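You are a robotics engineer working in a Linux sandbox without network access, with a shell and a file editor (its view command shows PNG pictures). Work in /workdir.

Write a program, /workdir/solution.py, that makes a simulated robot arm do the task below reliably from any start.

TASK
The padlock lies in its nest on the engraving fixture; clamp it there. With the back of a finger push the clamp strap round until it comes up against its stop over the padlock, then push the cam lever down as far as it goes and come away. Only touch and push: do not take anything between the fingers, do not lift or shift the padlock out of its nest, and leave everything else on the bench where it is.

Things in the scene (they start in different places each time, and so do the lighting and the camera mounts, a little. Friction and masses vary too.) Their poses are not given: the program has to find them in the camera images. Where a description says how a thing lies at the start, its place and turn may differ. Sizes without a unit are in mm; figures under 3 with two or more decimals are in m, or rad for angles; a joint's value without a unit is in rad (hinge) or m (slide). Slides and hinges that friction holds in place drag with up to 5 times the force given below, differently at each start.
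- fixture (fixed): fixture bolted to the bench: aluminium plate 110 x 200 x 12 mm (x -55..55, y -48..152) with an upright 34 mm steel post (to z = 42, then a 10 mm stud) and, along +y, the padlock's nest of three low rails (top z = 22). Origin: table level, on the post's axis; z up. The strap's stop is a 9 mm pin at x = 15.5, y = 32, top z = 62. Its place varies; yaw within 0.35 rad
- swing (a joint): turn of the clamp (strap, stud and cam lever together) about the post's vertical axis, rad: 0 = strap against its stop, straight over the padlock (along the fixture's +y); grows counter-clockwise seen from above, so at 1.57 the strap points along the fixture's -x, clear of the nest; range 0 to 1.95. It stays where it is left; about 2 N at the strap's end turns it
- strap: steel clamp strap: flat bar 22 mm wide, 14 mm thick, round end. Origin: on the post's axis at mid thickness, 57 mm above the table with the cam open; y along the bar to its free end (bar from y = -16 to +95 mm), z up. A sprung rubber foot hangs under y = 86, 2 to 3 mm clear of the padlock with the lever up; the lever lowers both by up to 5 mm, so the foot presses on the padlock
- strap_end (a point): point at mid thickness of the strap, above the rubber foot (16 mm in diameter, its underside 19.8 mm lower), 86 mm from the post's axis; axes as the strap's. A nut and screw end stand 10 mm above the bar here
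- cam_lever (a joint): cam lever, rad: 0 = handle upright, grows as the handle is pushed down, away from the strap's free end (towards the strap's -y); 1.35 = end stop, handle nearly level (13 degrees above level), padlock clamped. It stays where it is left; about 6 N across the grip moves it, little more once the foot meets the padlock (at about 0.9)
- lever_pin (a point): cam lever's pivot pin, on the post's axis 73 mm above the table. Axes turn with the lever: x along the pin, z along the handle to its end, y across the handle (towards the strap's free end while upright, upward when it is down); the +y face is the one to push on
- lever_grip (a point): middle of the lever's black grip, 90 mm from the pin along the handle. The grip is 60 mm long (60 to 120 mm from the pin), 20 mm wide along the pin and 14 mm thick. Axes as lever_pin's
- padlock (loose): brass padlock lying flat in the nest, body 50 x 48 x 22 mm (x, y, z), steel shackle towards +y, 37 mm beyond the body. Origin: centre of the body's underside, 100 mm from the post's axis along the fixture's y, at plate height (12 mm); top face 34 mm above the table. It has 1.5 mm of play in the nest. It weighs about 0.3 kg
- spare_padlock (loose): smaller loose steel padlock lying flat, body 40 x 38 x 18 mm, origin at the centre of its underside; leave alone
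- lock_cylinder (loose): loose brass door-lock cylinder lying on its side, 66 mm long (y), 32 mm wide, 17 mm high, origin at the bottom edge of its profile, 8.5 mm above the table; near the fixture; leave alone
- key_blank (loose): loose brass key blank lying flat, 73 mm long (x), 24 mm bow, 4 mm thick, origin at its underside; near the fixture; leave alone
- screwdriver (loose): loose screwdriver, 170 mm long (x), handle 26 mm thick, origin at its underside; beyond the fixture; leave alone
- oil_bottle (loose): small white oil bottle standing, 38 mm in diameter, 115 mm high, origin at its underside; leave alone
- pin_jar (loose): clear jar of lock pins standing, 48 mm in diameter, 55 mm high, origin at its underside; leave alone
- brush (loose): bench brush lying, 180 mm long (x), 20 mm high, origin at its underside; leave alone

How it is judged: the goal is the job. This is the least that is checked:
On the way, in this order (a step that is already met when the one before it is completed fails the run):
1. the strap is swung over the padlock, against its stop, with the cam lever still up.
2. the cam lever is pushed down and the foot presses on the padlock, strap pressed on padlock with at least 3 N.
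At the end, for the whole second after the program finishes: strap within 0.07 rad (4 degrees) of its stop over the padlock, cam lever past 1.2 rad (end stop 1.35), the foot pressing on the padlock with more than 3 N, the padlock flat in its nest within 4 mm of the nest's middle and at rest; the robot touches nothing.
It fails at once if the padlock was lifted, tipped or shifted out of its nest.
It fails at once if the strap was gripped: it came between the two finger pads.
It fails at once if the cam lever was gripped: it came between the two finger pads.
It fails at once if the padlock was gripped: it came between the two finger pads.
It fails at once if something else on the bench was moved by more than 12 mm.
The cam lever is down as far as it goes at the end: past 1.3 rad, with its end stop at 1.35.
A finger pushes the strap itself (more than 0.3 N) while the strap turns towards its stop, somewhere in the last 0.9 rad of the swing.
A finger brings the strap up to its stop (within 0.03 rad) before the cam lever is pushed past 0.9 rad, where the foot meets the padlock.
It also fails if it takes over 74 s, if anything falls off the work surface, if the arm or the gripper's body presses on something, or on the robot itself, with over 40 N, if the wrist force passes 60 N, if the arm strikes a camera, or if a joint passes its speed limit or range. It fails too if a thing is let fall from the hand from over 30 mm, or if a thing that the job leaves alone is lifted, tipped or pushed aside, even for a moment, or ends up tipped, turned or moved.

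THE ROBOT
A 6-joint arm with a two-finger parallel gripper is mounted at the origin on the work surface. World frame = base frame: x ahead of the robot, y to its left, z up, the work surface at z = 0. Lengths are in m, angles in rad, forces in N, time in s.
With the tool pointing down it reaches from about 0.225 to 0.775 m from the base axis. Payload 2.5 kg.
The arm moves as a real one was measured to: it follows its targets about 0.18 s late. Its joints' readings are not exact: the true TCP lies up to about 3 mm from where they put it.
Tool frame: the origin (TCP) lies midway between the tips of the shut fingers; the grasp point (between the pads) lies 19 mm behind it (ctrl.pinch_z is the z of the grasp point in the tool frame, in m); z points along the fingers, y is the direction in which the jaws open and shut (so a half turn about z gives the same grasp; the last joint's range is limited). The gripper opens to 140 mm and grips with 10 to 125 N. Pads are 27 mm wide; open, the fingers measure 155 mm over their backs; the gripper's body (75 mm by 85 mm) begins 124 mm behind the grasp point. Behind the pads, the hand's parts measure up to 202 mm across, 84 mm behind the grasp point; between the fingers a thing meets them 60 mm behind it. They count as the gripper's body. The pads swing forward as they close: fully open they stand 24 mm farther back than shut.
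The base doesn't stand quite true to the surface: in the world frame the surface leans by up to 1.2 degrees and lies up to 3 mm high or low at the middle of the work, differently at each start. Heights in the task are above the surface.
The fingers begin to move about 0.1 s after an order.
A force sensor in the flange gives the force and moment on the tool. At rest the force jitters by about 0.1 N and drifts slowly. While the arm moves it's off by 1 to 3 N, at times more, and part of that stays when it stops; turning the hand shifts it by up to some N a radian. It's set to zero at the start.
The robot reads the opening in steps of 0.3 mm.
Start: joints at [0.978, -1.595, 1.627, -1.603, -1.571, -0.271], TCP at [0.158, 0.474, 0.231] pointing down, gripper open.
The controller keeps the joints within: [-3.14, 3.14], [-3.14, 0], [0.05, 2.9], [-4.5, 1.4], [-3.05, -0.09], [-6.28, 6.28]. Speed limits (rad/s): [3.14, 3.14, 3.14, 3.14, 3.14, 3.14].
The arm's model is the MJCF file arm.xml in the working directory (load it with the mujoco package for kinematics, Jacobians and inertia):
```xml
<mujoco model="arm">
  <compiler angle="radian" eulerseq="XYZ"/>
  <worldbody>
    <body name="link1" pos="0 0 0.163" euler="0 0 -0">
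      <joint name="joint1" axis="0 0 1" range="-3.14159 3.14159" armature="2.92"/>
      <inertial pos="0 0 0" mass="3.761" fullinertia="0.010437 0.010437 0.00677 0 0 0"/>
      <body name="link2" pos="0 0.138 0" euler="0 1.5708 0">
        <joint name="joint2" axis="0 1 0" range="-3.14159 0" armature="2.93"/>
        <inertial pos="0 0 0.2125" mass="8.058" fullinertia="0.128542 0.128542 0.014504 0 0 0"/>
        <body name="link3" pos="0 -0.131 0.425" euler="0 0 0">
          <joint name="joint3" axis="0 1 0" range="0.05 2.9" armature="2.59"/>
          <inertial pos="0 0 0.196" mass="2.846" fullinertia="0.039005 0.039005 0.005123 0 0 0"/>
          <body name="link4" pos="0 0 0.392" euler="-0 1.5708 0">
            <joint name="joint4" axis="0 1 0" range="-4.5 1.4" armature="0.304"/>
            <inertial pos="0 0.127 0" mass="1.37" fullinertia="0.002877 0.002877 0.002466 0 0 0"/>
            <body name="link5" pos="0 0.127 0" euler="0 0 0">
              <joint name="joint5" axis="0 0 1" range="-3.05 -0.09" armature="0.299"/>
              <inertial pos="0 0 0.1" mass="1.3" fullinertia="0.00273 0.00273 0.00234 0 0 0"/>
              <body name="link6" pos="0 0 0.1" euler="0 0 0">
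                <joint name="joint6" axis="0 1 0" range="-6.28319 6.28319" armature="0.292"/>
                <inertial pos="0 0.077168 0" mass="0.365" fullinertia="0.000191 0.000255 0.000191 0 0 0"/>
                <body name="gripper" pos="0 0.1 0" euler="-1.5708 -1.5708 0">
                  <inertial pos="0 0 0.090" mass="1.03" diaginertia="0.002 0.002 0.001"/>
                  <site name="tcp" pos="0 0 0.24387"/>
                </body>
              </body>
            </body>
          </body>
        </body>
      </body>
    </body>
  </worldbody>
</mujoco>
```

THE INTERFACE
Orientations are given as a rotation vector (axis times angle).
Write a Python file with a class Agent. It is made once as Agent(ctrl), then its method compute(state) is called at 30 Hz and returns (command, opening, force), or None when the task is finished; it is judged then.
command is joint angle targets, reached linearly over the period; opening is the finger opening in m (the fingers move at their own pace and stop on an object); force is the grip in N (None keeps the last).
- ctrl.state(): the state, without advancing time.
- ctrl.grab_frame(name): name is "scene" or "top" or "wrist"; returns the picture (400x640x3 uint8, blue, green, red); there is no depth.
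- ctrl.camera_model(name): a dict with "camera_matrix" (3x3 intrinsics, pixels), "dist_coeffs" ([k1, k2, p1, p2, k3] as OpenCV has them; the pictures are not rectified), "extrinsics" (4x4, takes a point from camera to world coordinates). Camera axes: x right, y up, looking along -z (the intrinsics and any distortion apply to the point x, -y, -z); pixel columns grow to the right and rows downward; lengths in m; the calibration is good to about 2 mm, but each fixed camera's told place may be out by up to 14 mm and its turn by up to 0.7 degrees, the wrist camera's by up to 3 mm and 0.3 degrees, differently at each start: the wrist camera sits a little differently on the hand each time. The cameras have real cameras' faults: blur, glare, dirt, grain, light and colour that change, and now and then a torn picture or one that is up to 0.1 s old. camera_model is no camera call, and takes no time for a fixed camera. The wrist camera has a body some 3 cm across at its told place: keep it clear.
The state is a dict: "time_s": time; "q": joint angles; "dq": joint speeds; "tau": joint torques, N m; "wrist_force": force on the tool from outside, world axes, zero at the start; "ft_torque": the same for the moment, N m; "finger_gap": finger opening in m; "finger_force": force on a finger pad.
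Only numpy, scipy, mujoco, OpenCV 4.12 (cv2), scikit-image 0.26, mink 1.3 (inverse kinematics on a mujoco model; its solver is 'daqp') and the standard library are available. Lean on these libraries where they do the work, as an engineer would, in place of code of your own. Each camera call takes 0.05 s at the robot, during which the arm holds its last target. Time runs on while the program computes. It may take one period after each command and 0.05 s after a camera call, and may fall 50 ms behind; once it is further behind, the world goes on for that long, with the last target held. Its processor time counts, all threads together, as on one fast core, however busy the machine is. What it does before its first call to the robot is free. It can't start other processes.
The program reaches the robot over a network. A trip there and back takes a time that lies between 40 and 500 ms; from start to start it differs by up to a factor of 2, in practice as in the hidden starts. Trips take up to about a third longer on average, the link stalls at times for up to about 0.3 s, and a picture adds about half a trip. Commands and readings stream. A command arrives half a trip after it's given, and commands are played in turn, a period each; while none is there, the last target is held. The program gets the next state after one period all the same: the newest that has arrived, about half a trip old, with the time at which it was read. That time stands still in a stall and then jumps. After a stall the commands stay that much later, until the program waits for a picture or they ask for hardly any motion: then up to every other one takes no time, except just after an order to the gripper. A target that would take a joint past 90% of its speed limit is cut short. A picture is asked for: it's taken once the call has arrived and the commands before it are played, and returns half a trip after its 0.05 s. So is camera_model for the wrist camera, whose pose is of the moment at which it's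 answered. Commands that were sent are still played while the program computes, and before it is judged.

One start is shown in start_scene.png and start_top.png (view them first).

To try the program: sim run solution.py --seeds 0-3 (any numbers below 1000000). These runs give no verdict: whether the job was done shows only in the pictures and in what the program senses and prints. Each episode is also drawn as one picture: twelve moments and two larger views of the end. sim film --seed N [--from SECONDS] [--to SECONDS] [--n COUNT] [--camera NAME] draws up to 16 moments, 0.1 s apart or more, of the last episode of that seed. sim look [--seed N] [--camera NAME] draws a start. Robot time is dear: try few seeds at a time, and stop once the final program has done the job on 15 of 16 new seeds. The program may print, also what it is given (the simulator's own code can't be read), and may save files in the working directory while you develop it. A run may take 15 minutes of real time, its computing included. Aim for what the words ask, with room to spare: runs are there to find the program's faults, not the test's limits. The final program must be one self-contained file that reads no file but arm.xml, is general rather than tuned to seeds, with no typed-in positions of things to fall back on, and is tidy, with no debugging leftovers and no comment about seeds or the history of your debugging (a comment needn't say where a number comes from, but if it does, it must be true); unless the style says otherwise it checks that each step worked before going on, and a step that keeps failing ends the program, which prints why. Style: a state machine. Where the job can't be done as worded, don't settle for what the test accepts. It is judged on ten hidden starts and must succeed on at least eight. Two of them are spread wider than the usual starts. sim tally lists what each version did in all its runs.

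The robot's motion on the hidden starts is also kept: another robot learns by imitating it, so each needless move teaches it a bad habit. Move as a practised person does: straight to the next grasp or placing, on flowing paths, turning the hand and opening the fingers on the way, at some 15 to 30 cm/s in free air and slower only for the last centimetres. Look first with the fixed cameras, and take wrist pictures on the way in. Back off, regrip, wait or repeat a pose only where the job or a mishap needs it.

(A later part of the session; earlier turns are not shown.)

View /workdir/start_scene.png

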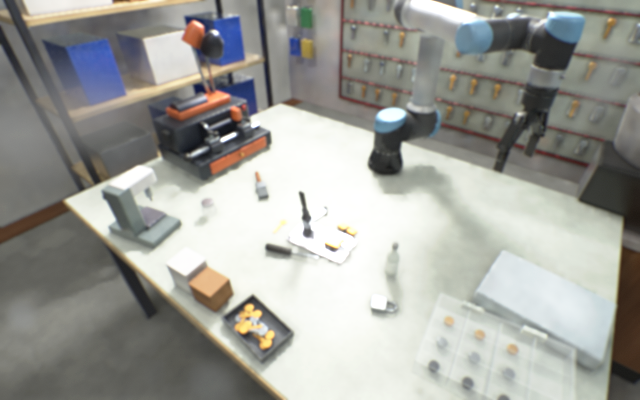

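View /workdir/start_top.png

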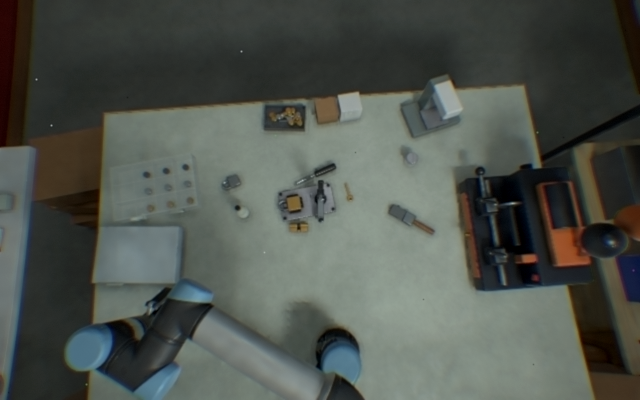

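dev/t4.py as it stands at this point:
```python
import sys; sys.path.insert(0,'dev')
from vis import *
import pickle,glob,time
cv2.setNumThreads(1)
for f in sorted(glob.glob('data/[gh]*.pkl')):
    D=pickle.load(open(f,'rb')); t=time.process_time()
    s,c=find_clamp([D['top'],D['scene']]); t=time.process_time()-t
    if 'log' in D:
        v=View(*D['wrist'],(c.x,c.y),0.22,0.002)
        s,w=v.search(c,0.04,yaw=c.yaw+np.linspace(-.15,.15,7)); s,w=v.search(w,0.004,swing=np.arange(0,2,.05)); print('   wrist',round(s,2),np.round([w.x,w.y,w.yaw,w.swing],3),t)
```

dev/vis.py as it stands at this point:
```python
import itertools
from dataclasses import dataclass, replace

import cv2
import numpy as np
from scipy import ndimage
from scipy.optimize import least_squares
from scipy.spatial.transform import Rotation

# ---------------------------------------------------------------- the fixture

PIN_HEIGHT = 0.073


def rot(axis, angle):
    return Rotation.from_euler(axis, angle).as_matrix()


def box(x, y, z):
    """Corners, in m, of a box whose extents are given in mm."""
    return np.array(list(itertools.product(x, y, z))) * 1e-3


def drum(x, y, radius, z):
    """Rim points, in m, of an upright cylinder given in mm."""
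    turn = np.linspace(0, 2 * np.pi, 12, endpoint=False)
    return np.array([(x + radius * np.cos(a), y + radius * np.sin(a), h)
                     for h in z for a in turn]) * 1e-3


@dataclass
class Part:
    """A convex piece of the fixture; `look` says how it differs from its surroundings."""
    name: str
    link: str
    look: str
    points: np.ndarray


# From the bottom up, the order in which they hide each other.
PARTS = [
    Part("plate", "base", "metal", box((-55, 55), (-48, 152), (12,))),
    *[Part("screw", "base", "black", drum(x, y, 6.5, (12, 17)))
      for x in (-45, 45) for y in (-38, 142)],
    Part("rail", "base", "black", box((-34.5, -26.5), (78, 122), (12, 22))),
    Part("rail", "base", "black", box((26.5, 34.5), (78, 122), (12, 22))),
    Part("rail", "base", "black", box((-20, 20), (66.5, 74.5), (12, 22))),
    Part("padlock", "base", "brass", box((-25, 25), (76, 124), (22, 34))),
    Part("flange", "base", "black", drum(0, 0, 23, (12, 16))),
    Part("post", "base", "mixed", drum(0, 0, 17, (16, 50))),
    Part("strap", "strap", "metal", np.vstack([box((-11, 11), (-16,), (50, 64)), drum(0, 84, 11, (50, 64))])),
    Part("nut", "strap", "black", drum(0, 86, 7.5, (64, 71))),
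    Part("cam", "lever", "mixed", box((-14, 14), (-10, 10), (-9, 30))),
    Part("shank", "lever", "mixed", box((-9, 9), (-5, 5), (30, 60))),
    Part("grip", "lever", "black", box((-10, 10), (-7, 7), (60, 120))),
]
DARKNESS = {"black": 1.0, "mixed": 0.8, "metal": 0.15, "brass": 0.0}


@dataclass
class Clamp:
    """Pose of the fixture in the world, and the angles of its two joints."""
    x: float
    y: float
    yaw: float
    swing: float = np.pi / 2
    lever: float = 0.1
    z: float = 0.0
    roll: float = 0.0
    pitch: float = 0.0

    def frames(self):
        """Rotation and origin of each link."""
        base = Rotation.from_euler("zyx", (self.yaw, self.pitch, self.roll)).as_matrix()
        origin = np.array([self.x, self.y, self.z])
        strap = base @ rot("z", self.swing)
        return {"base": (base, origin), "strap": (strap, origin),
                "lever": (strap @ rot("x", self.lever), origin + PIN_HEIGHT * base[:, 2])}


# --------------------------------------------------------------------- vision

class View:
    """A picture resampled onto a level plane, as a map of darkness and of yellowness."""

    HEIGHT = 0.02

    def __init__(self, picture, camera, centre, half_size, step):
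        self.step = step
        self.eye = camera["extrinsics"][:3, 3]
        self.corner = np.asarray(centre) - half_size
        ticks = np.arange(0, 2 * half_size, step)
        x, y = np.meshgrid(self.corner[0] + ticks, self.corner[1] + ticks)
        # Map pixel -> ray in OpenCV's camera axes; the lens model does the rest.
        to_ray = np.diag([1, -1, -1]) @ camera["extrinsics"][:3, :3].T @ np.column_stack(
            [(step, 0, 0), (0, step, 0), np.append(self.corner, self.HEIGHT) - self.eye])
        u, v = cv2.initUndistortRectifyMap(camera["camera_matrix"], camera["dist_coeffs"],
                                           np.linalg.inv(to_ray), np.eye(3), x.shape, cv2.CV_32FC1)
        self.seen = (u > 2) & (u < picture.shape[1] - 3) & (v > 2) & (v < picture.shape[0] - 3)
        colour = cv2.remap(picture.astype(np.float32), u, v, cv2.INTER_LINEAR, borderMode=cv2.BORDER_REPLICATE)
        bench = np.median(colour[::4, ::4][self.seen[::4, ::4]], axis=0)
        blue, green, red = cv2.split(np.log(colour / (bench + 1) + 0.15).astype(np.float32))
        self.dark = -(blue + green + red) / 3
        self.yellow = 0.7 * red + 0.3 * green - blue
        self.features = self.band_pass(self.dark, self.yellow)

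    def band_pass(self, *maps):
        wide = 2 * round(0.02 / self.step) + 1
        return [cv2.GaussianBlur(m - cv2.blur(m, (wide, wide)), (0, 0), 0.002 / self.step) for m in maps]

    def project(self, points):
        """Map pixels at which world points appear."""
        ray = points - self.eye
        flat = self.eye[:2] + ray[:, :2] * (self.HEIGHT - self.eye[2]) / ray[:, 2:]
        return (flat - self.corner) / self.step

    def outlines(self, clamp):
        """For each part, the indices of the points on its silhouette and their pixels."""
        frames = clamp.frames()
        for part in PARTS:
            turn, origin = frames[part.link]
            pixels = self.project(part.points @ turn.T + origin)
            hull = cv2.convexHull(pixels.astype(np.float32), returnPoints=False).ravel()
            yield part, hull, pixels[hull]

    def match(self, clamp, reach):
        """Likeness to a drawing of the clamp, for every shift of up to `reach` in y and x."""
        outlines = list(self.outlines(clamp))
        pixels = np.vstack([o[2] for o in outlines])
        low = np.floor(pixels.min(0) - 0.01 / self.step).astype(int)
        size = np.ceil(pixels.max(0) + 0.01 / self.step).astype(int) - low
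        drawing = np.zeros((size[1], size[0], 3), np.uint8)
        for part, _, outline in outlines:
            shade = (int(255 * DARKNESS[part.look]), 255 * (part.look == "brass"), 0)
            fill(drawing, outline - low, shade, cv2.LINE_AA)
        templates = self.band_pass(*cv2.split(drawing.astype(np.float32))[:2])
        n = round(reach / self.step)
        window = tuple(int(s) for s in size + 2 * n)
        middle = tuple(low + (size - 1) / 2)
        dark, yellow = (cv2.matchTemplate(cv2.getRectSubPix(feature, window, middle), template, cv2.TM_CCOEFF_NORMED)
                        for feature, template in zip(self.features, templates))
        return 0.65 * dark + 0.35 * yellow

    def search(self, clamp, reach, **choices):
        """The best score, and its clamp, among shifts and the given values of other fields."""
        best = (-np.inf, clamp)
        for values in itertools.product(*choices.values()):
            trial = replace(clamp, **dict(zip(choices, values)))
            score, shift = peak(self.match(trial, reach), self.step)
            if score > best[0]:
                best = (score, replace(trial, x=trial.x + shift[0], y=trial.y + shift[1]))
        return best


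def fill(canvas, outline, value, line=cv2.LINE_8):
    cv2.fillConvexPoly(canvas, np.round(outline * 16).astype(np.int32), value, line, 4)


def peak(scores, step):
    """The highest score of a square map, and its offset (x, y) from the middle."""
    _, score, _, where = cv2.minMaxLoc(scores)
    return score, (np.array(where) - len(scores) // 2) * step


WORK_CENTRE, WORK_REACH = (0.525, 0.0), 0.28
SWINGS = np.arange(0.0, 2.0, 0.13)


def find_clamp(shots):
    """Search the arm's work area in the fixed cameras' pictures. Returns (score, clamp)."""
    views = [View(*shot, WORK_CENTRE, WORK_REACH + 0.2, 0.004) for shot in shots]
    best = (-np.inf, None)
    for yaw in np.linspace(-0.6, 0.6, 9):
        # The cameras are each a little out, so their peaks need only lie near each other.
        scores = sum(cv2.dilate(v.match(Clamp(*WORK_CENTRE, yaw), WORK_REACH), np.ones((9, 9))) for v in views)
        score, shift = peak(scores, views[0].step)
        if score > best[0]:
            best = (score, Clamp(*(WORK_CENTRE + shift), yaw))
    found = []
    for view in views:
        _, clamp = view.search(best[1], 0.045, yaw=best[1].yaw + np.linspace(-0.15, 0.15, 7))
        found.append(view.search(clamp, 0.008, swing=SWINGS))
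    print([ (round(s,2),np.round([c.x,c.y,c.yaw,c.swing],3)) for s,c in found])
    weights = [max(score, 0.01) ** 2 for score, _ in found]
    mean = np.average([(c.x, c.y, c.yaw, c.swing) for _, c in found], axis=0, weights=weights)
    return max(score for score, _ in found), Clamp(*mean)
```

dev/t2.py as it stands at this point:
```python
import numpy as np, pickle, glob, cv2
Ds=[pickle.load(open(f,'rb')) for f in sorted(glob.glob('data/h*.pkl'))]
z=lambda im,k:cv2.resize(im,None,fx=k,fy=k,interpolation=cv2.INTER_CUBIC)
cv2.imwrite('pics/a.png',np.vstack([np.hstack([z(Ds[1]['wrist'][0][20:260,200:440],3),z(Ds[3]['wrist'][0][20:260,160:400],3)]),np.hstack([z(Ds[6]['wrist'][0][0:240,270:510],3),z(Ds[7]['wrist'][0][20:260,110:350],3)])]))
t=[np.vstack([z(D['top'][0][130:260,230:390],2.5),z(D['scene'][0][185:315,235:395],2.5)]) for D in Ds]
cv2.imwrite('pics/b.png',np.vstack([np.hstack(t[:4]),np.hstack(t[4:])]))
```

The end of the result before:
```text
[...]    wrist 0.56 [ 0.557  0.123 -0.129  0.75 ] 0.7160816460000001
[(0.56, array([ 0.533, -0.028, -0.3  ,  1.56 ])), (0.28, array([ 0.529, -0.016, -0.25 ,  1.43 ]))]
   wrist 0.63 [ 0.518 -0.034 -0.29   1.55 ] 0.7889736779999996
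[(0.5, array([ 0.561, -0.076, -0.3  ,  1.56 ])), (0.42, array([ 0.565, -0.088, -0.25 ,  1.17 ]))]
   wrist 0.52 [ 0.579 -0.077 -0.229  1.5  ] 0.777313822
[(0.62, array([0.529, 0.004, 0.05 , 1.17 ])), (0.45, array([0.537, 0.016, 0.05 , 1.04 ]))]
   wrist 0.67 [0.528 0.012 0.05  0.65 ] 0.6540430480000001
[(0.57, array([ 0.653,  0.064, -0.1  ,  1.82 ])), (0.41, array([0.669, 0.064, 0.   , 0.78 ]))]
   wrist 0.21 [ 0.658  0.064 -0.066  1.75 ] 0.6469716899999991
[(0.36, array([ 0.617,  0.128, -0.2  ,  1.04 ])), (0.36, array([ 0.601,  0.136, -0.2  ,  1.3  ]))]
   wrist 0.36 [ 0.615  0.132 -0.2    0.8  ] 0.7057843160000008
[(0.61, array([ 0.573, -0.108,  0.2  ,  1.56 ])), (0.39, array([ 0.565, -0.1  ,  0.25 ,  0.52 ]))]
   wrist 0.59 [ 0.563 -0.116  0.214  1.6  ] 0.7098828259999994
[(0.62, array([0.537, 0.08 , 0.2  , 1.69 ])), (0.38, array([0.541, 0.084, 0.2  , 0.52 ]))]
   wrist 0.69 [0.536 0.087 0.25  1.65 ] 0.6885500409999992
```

```bash
cd /workdir; python - <<'E'
s=open('dev/vis.py').read()
a=s.index('def fill(canvas')
s=s[:a].rstrip()+'''

    def probes(self, clamp, links):
        """Points on the visible outlines of some links: part, own coordinates, pixel, inward normal."""
        outlines = list(self.outlines(clamp))
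        owner = np.zeros(self.dark.shape, np.uint8)
        for i, (_, _, outline) in enumerate(outlines):
            fill(owner, outline, i)
        blends = np.array([part.look in ("black", "mixed") for part in PARTS])
        rows = []
        for i, (part, hull, outline) in enumerate(outlines):
            if part.link not in links or part.look == "mixed":
                continue
            side = np.roll(outline, -1, axis=0) - outline
            length = np.linalg.norm(side, axis=1)
            ends = np.cumsum(length)
            along = np.arange(1, ends[-1], (0.008 if part.name == "plate" else 0.003) / self.step)
            k = np.searchsorted(ends, along)
            share = (1 - (ends[k] - along) / length[k])[:, None]
            pixel = outline[k] + share * side[k]
            point = (1 - share) * part.points[hull][k] + share * part.points[np.roll(hull, -1)][k]
            normal = side[k, ::-1] * (-1, 1) / length[k, None]
            inner, outer = (sample(owner, pixel + d * normal, 0) for d in (2, -3))
            keep = (inner == i) & (outer <= i) & sample(self.seen, pixel, 0)
            if part.look == "black":
                keep &= ~blends[outer]
            rows.append((np.full(keep.sum(), i), point[keep], pixel[keep], normal[keep]))
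        return [np.concatenate(column) for column in zip(*rows)]

    def edge_strength(self, parts, pixel, normal, offsets):
        """How much each probe, moved inward by each offset, lies on the kind of edge it expects."""
        spots = pixel[:, None] + offsets[:, None] * normal[:, None]
        step = 0.8 * normal[:, None]
        dark, yellow = (sample(m, spots + step) - sample(m, spots - step) for m in (self.dark, self.yellow))
        look = np.array([part.look for part in PARTS])[parts, None]
        return np.where(look == "black", dark, np.where(look == "brass", yellow, np.abs(dark)))

    def support(self, clamp, link, slack=1):
        """Share of a link's outline that the picture bears out."""
        parts, _, pixel, normal = self.probes(clamp, (link,))
        strength = self.edge_strength(parts, pixel, normal, np.arange(-slack, slack + 1)).max(1)
        return np.sum(np.tanh(strength / 0.12)) / max(len(strength), 30)

    def scan(self, clamp, link, joint, angles):
        """Set a joint to the angle at which its link's outline fits best."""
        return max((replace(clamp, **{joint: a}) for a in angles), key=lambda c: self.support(c, link))

    def refine(self, clamp, links, reaches):
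        """Pull the outlines of some links onto the nearest edges, in narrowing passes."""
        for reach in reaches:
            parts, point, pixel, normal = self.probes(clamp, links)
            offsets = np.arange(-reach, reach + 0.1, 0.25)
            strength = self.edge_strength(parts, pixel, normal, offsets)
            pick = np.argmax(strength * (1 - 0.4 * (offsets / reach) ** 2), axis=1)
            weight = np.tanh(np.clip(strength[np.arange(len(pick)), pick], 0, None) / 0.15)
            weight *= np.where(parts == 0, 0.5, 1)
            target = pixel + offsets[pick, None] * normal
            link_of = np.array([part.link for part in PARTS])[parts]
            start = np.array(astuple(clamp))

            def misfit(values):
                world = np.empty_like(point)
                for link, (turn, origin) in Clamp(*values).frames().items():
                    world[link_of == link] = point[link_of == link] @ turn.T + origin
                edges = weight * np.sum((self.project(world) - target) * normal, axis=1)
                # The bench is nearly level and nearly at z = 0.
                return np.concatenate([edges, values[:5] - start[:5], values[5:] / (0.004, 0.01, 0.01)])

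            clamp = Clamp(*least_squares(misfit, start, loss="soft_l1", f_scale=0.6, x_scale="jac", max_nfev=4).x)
        self.last=(parts,point,pixel,normal,target,weight)
        return clamp


def sample(image, pixels, order=1):
    return ndimage.map_coordinates(image, (pixels[..., 1], pixels[..., 0]), order=order, mode="nearest")


'''+s[a:]
s=s.replace("import dataclass, replace","import astuple, dataclass, replace")
a=s.index('WORK_CENTRE, WORK')
s=s[:a]+'''WORK_CENTRE, WORK_REACH = (0.55, 0.0), 0.26


def find_clamp(shots):
    """Search the arm's work area in the fixed cameras' pictures. Returns (score, clamp)."""
    views = [View(*shot, WORK_CENTRE, WORK_REACH + 0.18, 0.005) for shot in shots]
    best = (-np.inf, None)
    for yaw in np.linspace(-0.5, 0.5, 5):
        # The cameras are each a little out, so their peaks need only lie near each other.
        scores = sum(cv2.dilate(v.match(Clamp(*WORK_CENTRE, yaw), WORK_REACH), np.ones((7, 7))) for v in views)
        score, shift = peak(scores, views[0].step)
        if score > best[0]:
            best = (score, Clamp(*(WORK_CENTRE + shift), yaw))
    found = [view.search(best[1], 0.04, yaw=best[1].yaw + np.linspace(-0.2, 0.2, 5)) for view in views]
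    print([ (round(s,2),np.round([c.x,c.y,c.yaw,c.swing],3)) for s,c in found])
    weights = [max(score, 0.01) ** 2 for score, _ in found]
    mean = np.average([(c.x, c.y, c.yaw) for _, c in found], axis=0, weights=weights)
    return max(score for score, _ in found), Clamp(*mean)


def measure_clamp(shot, guess):
    """Fit the fixture and both joints to a wrist picture. Returns (support, clamp)."""
    centre = (guess.x, guess.y + 0.03)
    _, clamp = View(*shot, centre, 0.2, 0.0025).search(guess, 0.05, yaw=guess.yaw + np.linspace(-0.21, 0.21, 7))
    view = View(*shot, (clamp.x, clamp.y), 0.19, 0.001)
    clamp = view.refine(clamp, ("base",), (6, 4))
    clamp = view.scan(clamp, "strap", "swing", np.arange(0, 2.0, 0.035))
    clamp = view.scan(clamp, "lever", "lever", np.arange(0, 0.5, 0.03))
    clamp = view.refine(clamp, ("base", "strap", "lever"), (4, 3, 2))
    return [view.support(clamp, link) for link in ("base", "strap","lever")], clamp, view
'''
open('dev/vis.py','w').write(s)
E
cat > dev/t4.py <<'E'
import sys; sys.path.insert(0,'dev')
from vis import *
import pickle,glob,time
cv2.setNumThreads(1)
np.set_printoptions(precision=4,suppress=True,linewidth=200)
def overlay(v,c,k=3):
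    im=np.clip(255*np.exp(-v.dark)/1.6,0,255).astype(np.uint8); im=cv2.cvtColor(cv2.resize(im,None,fx=k,fy=k,interpolation=cv2.INTER_CUBIC),cv2.COLOR_GRAY2BGR)
    _,_,px,n=v.probes(c,('base','strap','lever'))
    for p in px: cv2.circle(im,tuple(np.round((p+.5)*k-.5).astype(int)),1,(0,0,255),-1)
    return im[110*k:350*k,80*k:300*k]
out=[]
for f in sorted(glob.glob('data/h*.pkl')):
    D=pickle.load(open(f,'rb')); t=time.process_time()
    s,c=find_clamp([D['top'],D['scene']]); t1=time.process_time()
    s,w,v=measure_clamp(D['wrist'],c); print('   ',np.round(s,2),np.array(astuple(w)),round(t1-t,2),round(time.process_time()-t1,2))
    out.append(overlay(v,w))
cv2.imwrite('pics/a.png',np.vstack([np.hstack([out[i] for i in r]) for r in ((0,1,2),(3,6,7))]))
E
python dev/t4.py
```

View /workdir/pics/a.png

```text
[(0.46, array([ 0.555,  0.125, -0.15 ,  1.571])), (0.32, array([ 0.56 ,  0.115, -0.05 ,  1.571]))]
    [0.94 0.96 0.44] [ 0.5556  0.1254 -0.1436  1.1534  0.1826 -0.0026  0.0045 -0.0031] 0.21 0.64
[(0.5, array([ 0.535, -0.03 , -0.25 ,  1.571])), (0.23, array([ 0.53 , -0.01 , -0.25 ,  1.571]))]
    [0.87 0.94 0.53] [ 0.5185 -0.0341 -0.2797  1.5374  0.2835 -0.0031  0.0007 -0.0042] 0.2 0.58
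[(0.45, array([ 0.56 , -0.075, -0.35 ,  1.571])), (0.36, array([ 0.565, -0.085, -0.25 ,  1.571]))]
    [0.91 0.91 0.46] [ 0.5753 -0.0775 -0.2818  1.4946  0.4487 -0.0025  0.0337 -0.0001] 0.19 0.56
[(0.46, array([0.535, 0.005, 0.1  , 1.571])), (0.35, array([0.54 , 0.02 , 0.1  , 1.571]))]
    [0.92 0.93 0.94] [ 0.529   0.0137  0.0649  1.1683  0.1773 -0.0032  0.0109 -0.0141] 0.19 0.59
[(0.44, array([ 0.655,  0.065, -0.1  ,  1.571])), (0.35, array([0.67 , 0.065, 0.   , 1.571]))]
    [0.93 0.85 0.  ] [ 0.6568  0.066  -0.0761  1.7777 -0.     -0.003   0.0256  0.0068] 0.19 0.54
[(0.28, array([ 0.615,  0.135, -0.25 ,  1.571])), (0.27, array([ 0.595,  0.135, -0.25 ,  1.571]))]
    [0.9  0.94 0.  ] [ 0.6168  0.131  -0.1782  1.3046 -0.     -0.0005  0.022  -0.0318] 0.18 0.67
[(0.53, array([ 0.575, -0.105,  0.25 ,  1.571])), (0.34, array([ 0.565, -0.1  ,  0.25 ,  1.571]))]
    [0.87 0.84 0.47] [ 0.5608 -0.1162  0.2008  1.5978  0.446  -0.0024 -0.0001  0.0099] 0.22 0.65
[(0.54, array([0.54 , 0.08 , 0.25 , 1.571])), (0.26, array([0.545, 0.085, 0.25 , 1.571]))]
    [0.9  0.77 0.56] [ 0.5323  0.0866  0.2056  1.7211  0.1734 -0.0023 -0.0089 -0.003 ] 0.18 0.56
```

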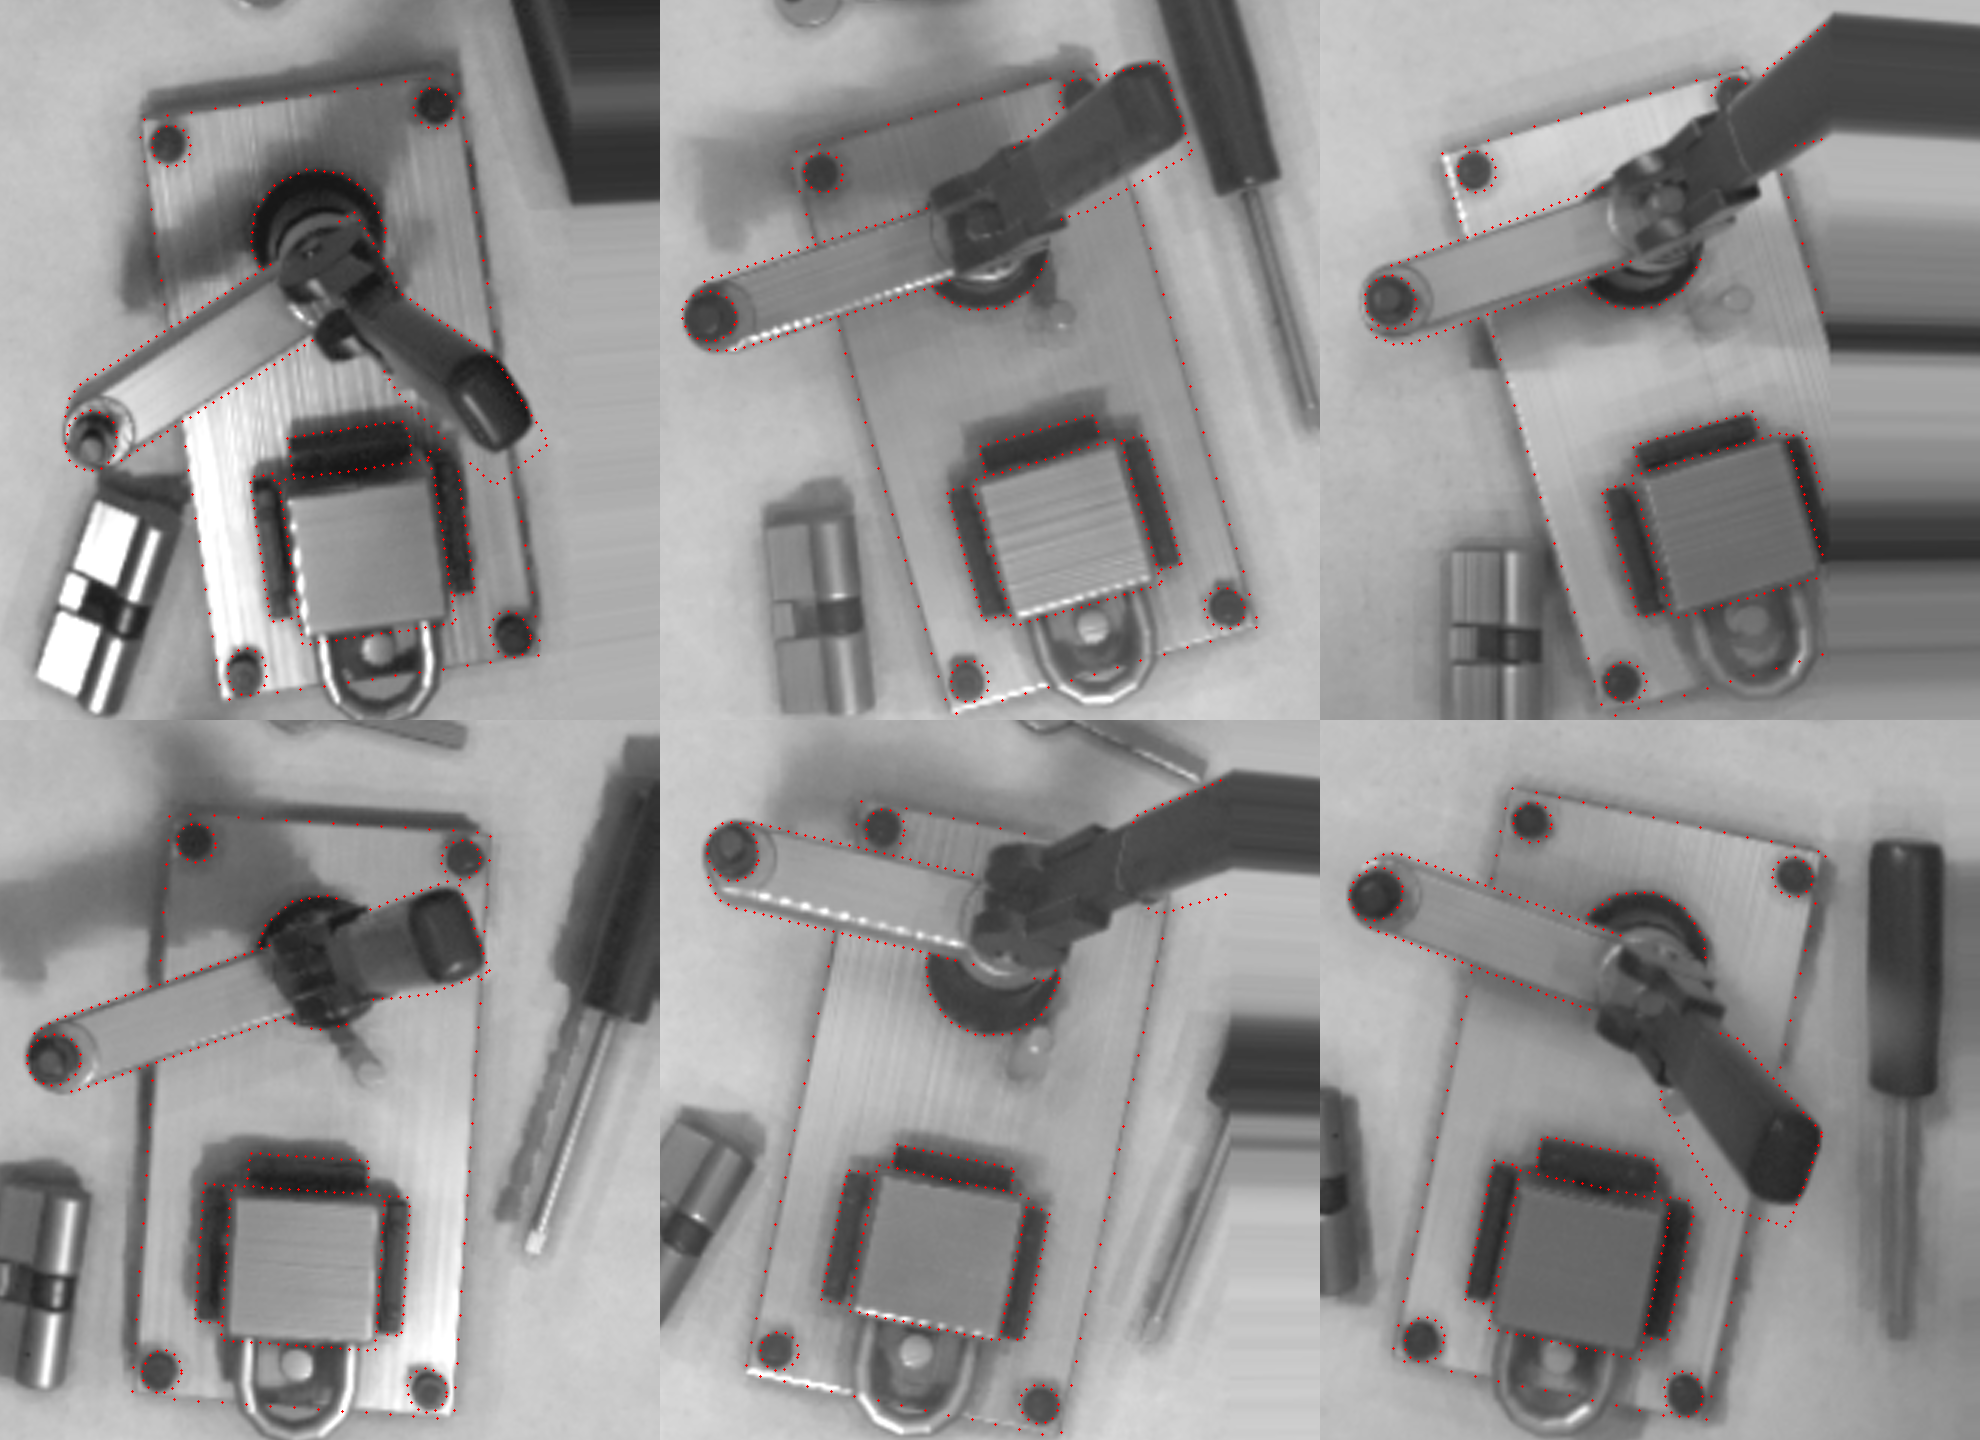

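```bash
cd /workdir; python - <<'E'
s=open('dev/vis.py').read()
s=s.replace('''box((-10, 10), (-7, 7), (60, 120))),''','''np.vstack([box((-10, 10), (-4, 4), (62, 118)), box((-7, 7), (-7, 7), (62, 118)),
                                              box((-7, 7), (-4, 4), (60, 120))])),''')
s=s.replace("np.arange(0, 0.5, 0.03)","np.arange(0, 0.7, 0.03)").replace("6.5, (12, 17)","5.8, (12, 17)")
open('dev/vis.py','w').write(s)
E
cat >> dev/t4.py <<'E'
# per-part residuals: shift in own x,y and growth
import collections
acc=collections.defaultdict(list)
for f in sorted(glob.glob('data/h*.pkl')):
    D=pickle.load(open(f,'rb')); s,c=find_clamp([D['top'],D['scene']]); s,w,v=measure_clamp(D['wrist'],c)
    parts,point,pixel,normal,target,weight=v.last
    fr=w.frames()
    for i in set(parts):
        k=(parts==i)&(weight>.2); R,o=fr[PARTS[i].link]
        r=np.sum((target[k]-v.project(point[k]@R.T+o))*normal[k],1)
        n=normal[k]@R[:2,:2]
        acc[i].append(np.c_[n,-np.ones(k.sum()),n[:,0]**2-n[:,1]**2,r])
for i in sorted(acc):
    A=np.vstack(acc[i]); x=np.linalg.lstsq(A[:,:4],A[:,4],rcond=0.05)[0]
    print(PARTS[i].name,np.round(PARTS[i].points.mean(0)*1e3),len(A),'dx,dy,grow,aniso',np.round(x,2),np.round((A[:,:4]@x-A[:,4]).std(),2))
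E
python dev/t4.py | grep -v '^\['
```

View /workdir/pics/a.png

```text
    [0.95 0.96 0.83] [ 0.5559  0.1259 -0.1437  1.1388  0.1969 -0.0042  0.0146 -0.0155] 0.21 0.76
    [0.87 0.94 0.88] [ 0.5185 -0.034  -0.281   1.5308  0.3032 -0.0038  0.0099 -0.0124] 0.19 0.68
    [0.91 0.93 0.46] [ 0.5752 -0.0775 -0.2827  1.5048  0.375  -0.0024  0.0243  0.0031] 0.2 0.61
    [0.92 0.93 0.99] [ 0.529   0.0137  0.065   1.1691  0.1833 -0.0028  0.0092 -0.0135] 0.2 0.61
    [0.91 0.85 0.  ] [ 0.657   0.0662 -0.0728  1.773  -0.     -0.0034  0.0304  0.0074] 0.19 0.53
    [0.9  0.94 0.  ] [ 0.6168  0.131  -0.178   1.303  -0.     -0.0006  0.0235 -0.0326] 0.16 0.51
    [0.88 0.83 0.75] [ 0.5608 -0.1163  0.2012  1.5987  0.4042 -0.0028  0.0015  0.0086] 0.2 0.66
    [0.89 0.82 0.87] [ 0.5324  0.0869  0.2071  1.7067  0.1895 -0.004   0.0052  0.0007] 0.19 0.64
plate [ 0. 52. 12.] 445 dx,dy,grow,aniso [-0.11  0.06 -0.52  0.02] 0.78
screw [-45. -38.  15.] 99 dx,dy,grow,aniso [-0.84 -0.34  0.06 -0.06] 0.24
screw [-45. 142.  15.] 107 dx,dy,grow,aniso [-0.98  0.1   0.12 -0.08] 0.31
screw [ 45. -38.  15.] 48 dx,dy,grow,aniso [ 1.05 -0.33  0.07 -0.04] 0.25
screw [ 45. 142.  15.] 67 dx,dy,grow,aniso [ 0.73  0.13  0.08 -0.07] 0.22
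rail [-30. 100.  17.] 171 dx,dy,grow,aniso [ 0.2   0.13 -0.35 -0.28] 0.33
rail [ 31. 100.  17.] 113 dx,dy,grow,aniso [-0.45  0.12 -0.27 -0.37] 0.42
rail [ 0. 70. 17.] 135 dx,dy,grow,aniso [-0.13  0.14 -0.25 -0.02] 0.33
padlock [ -0. 100.  28.] 452 dx,dy,grow,aniso [ 0.22 -0.17  0.41 -0.28] 0.91
flange [-0. -0. 14.] 150 dx,dy,grow,aniso [ 0.25 -0.08 -0.21 -0.01] 0.4
strap [-0. 70. 57.] 473 dx,dy,grow,aniso [-0.03 -0.15 -0.05  0.46] 0.68
nut [-0. 86. 67.] 153 dx,dy,grow,aniso [ 0.01  0.04 -0.18 -0.01] 0.5
grip [ 0.  0. 90.] 198 dx,dy,grow,aniso [ 0.11 -0.07 -0.63  0.33] 0.75
```

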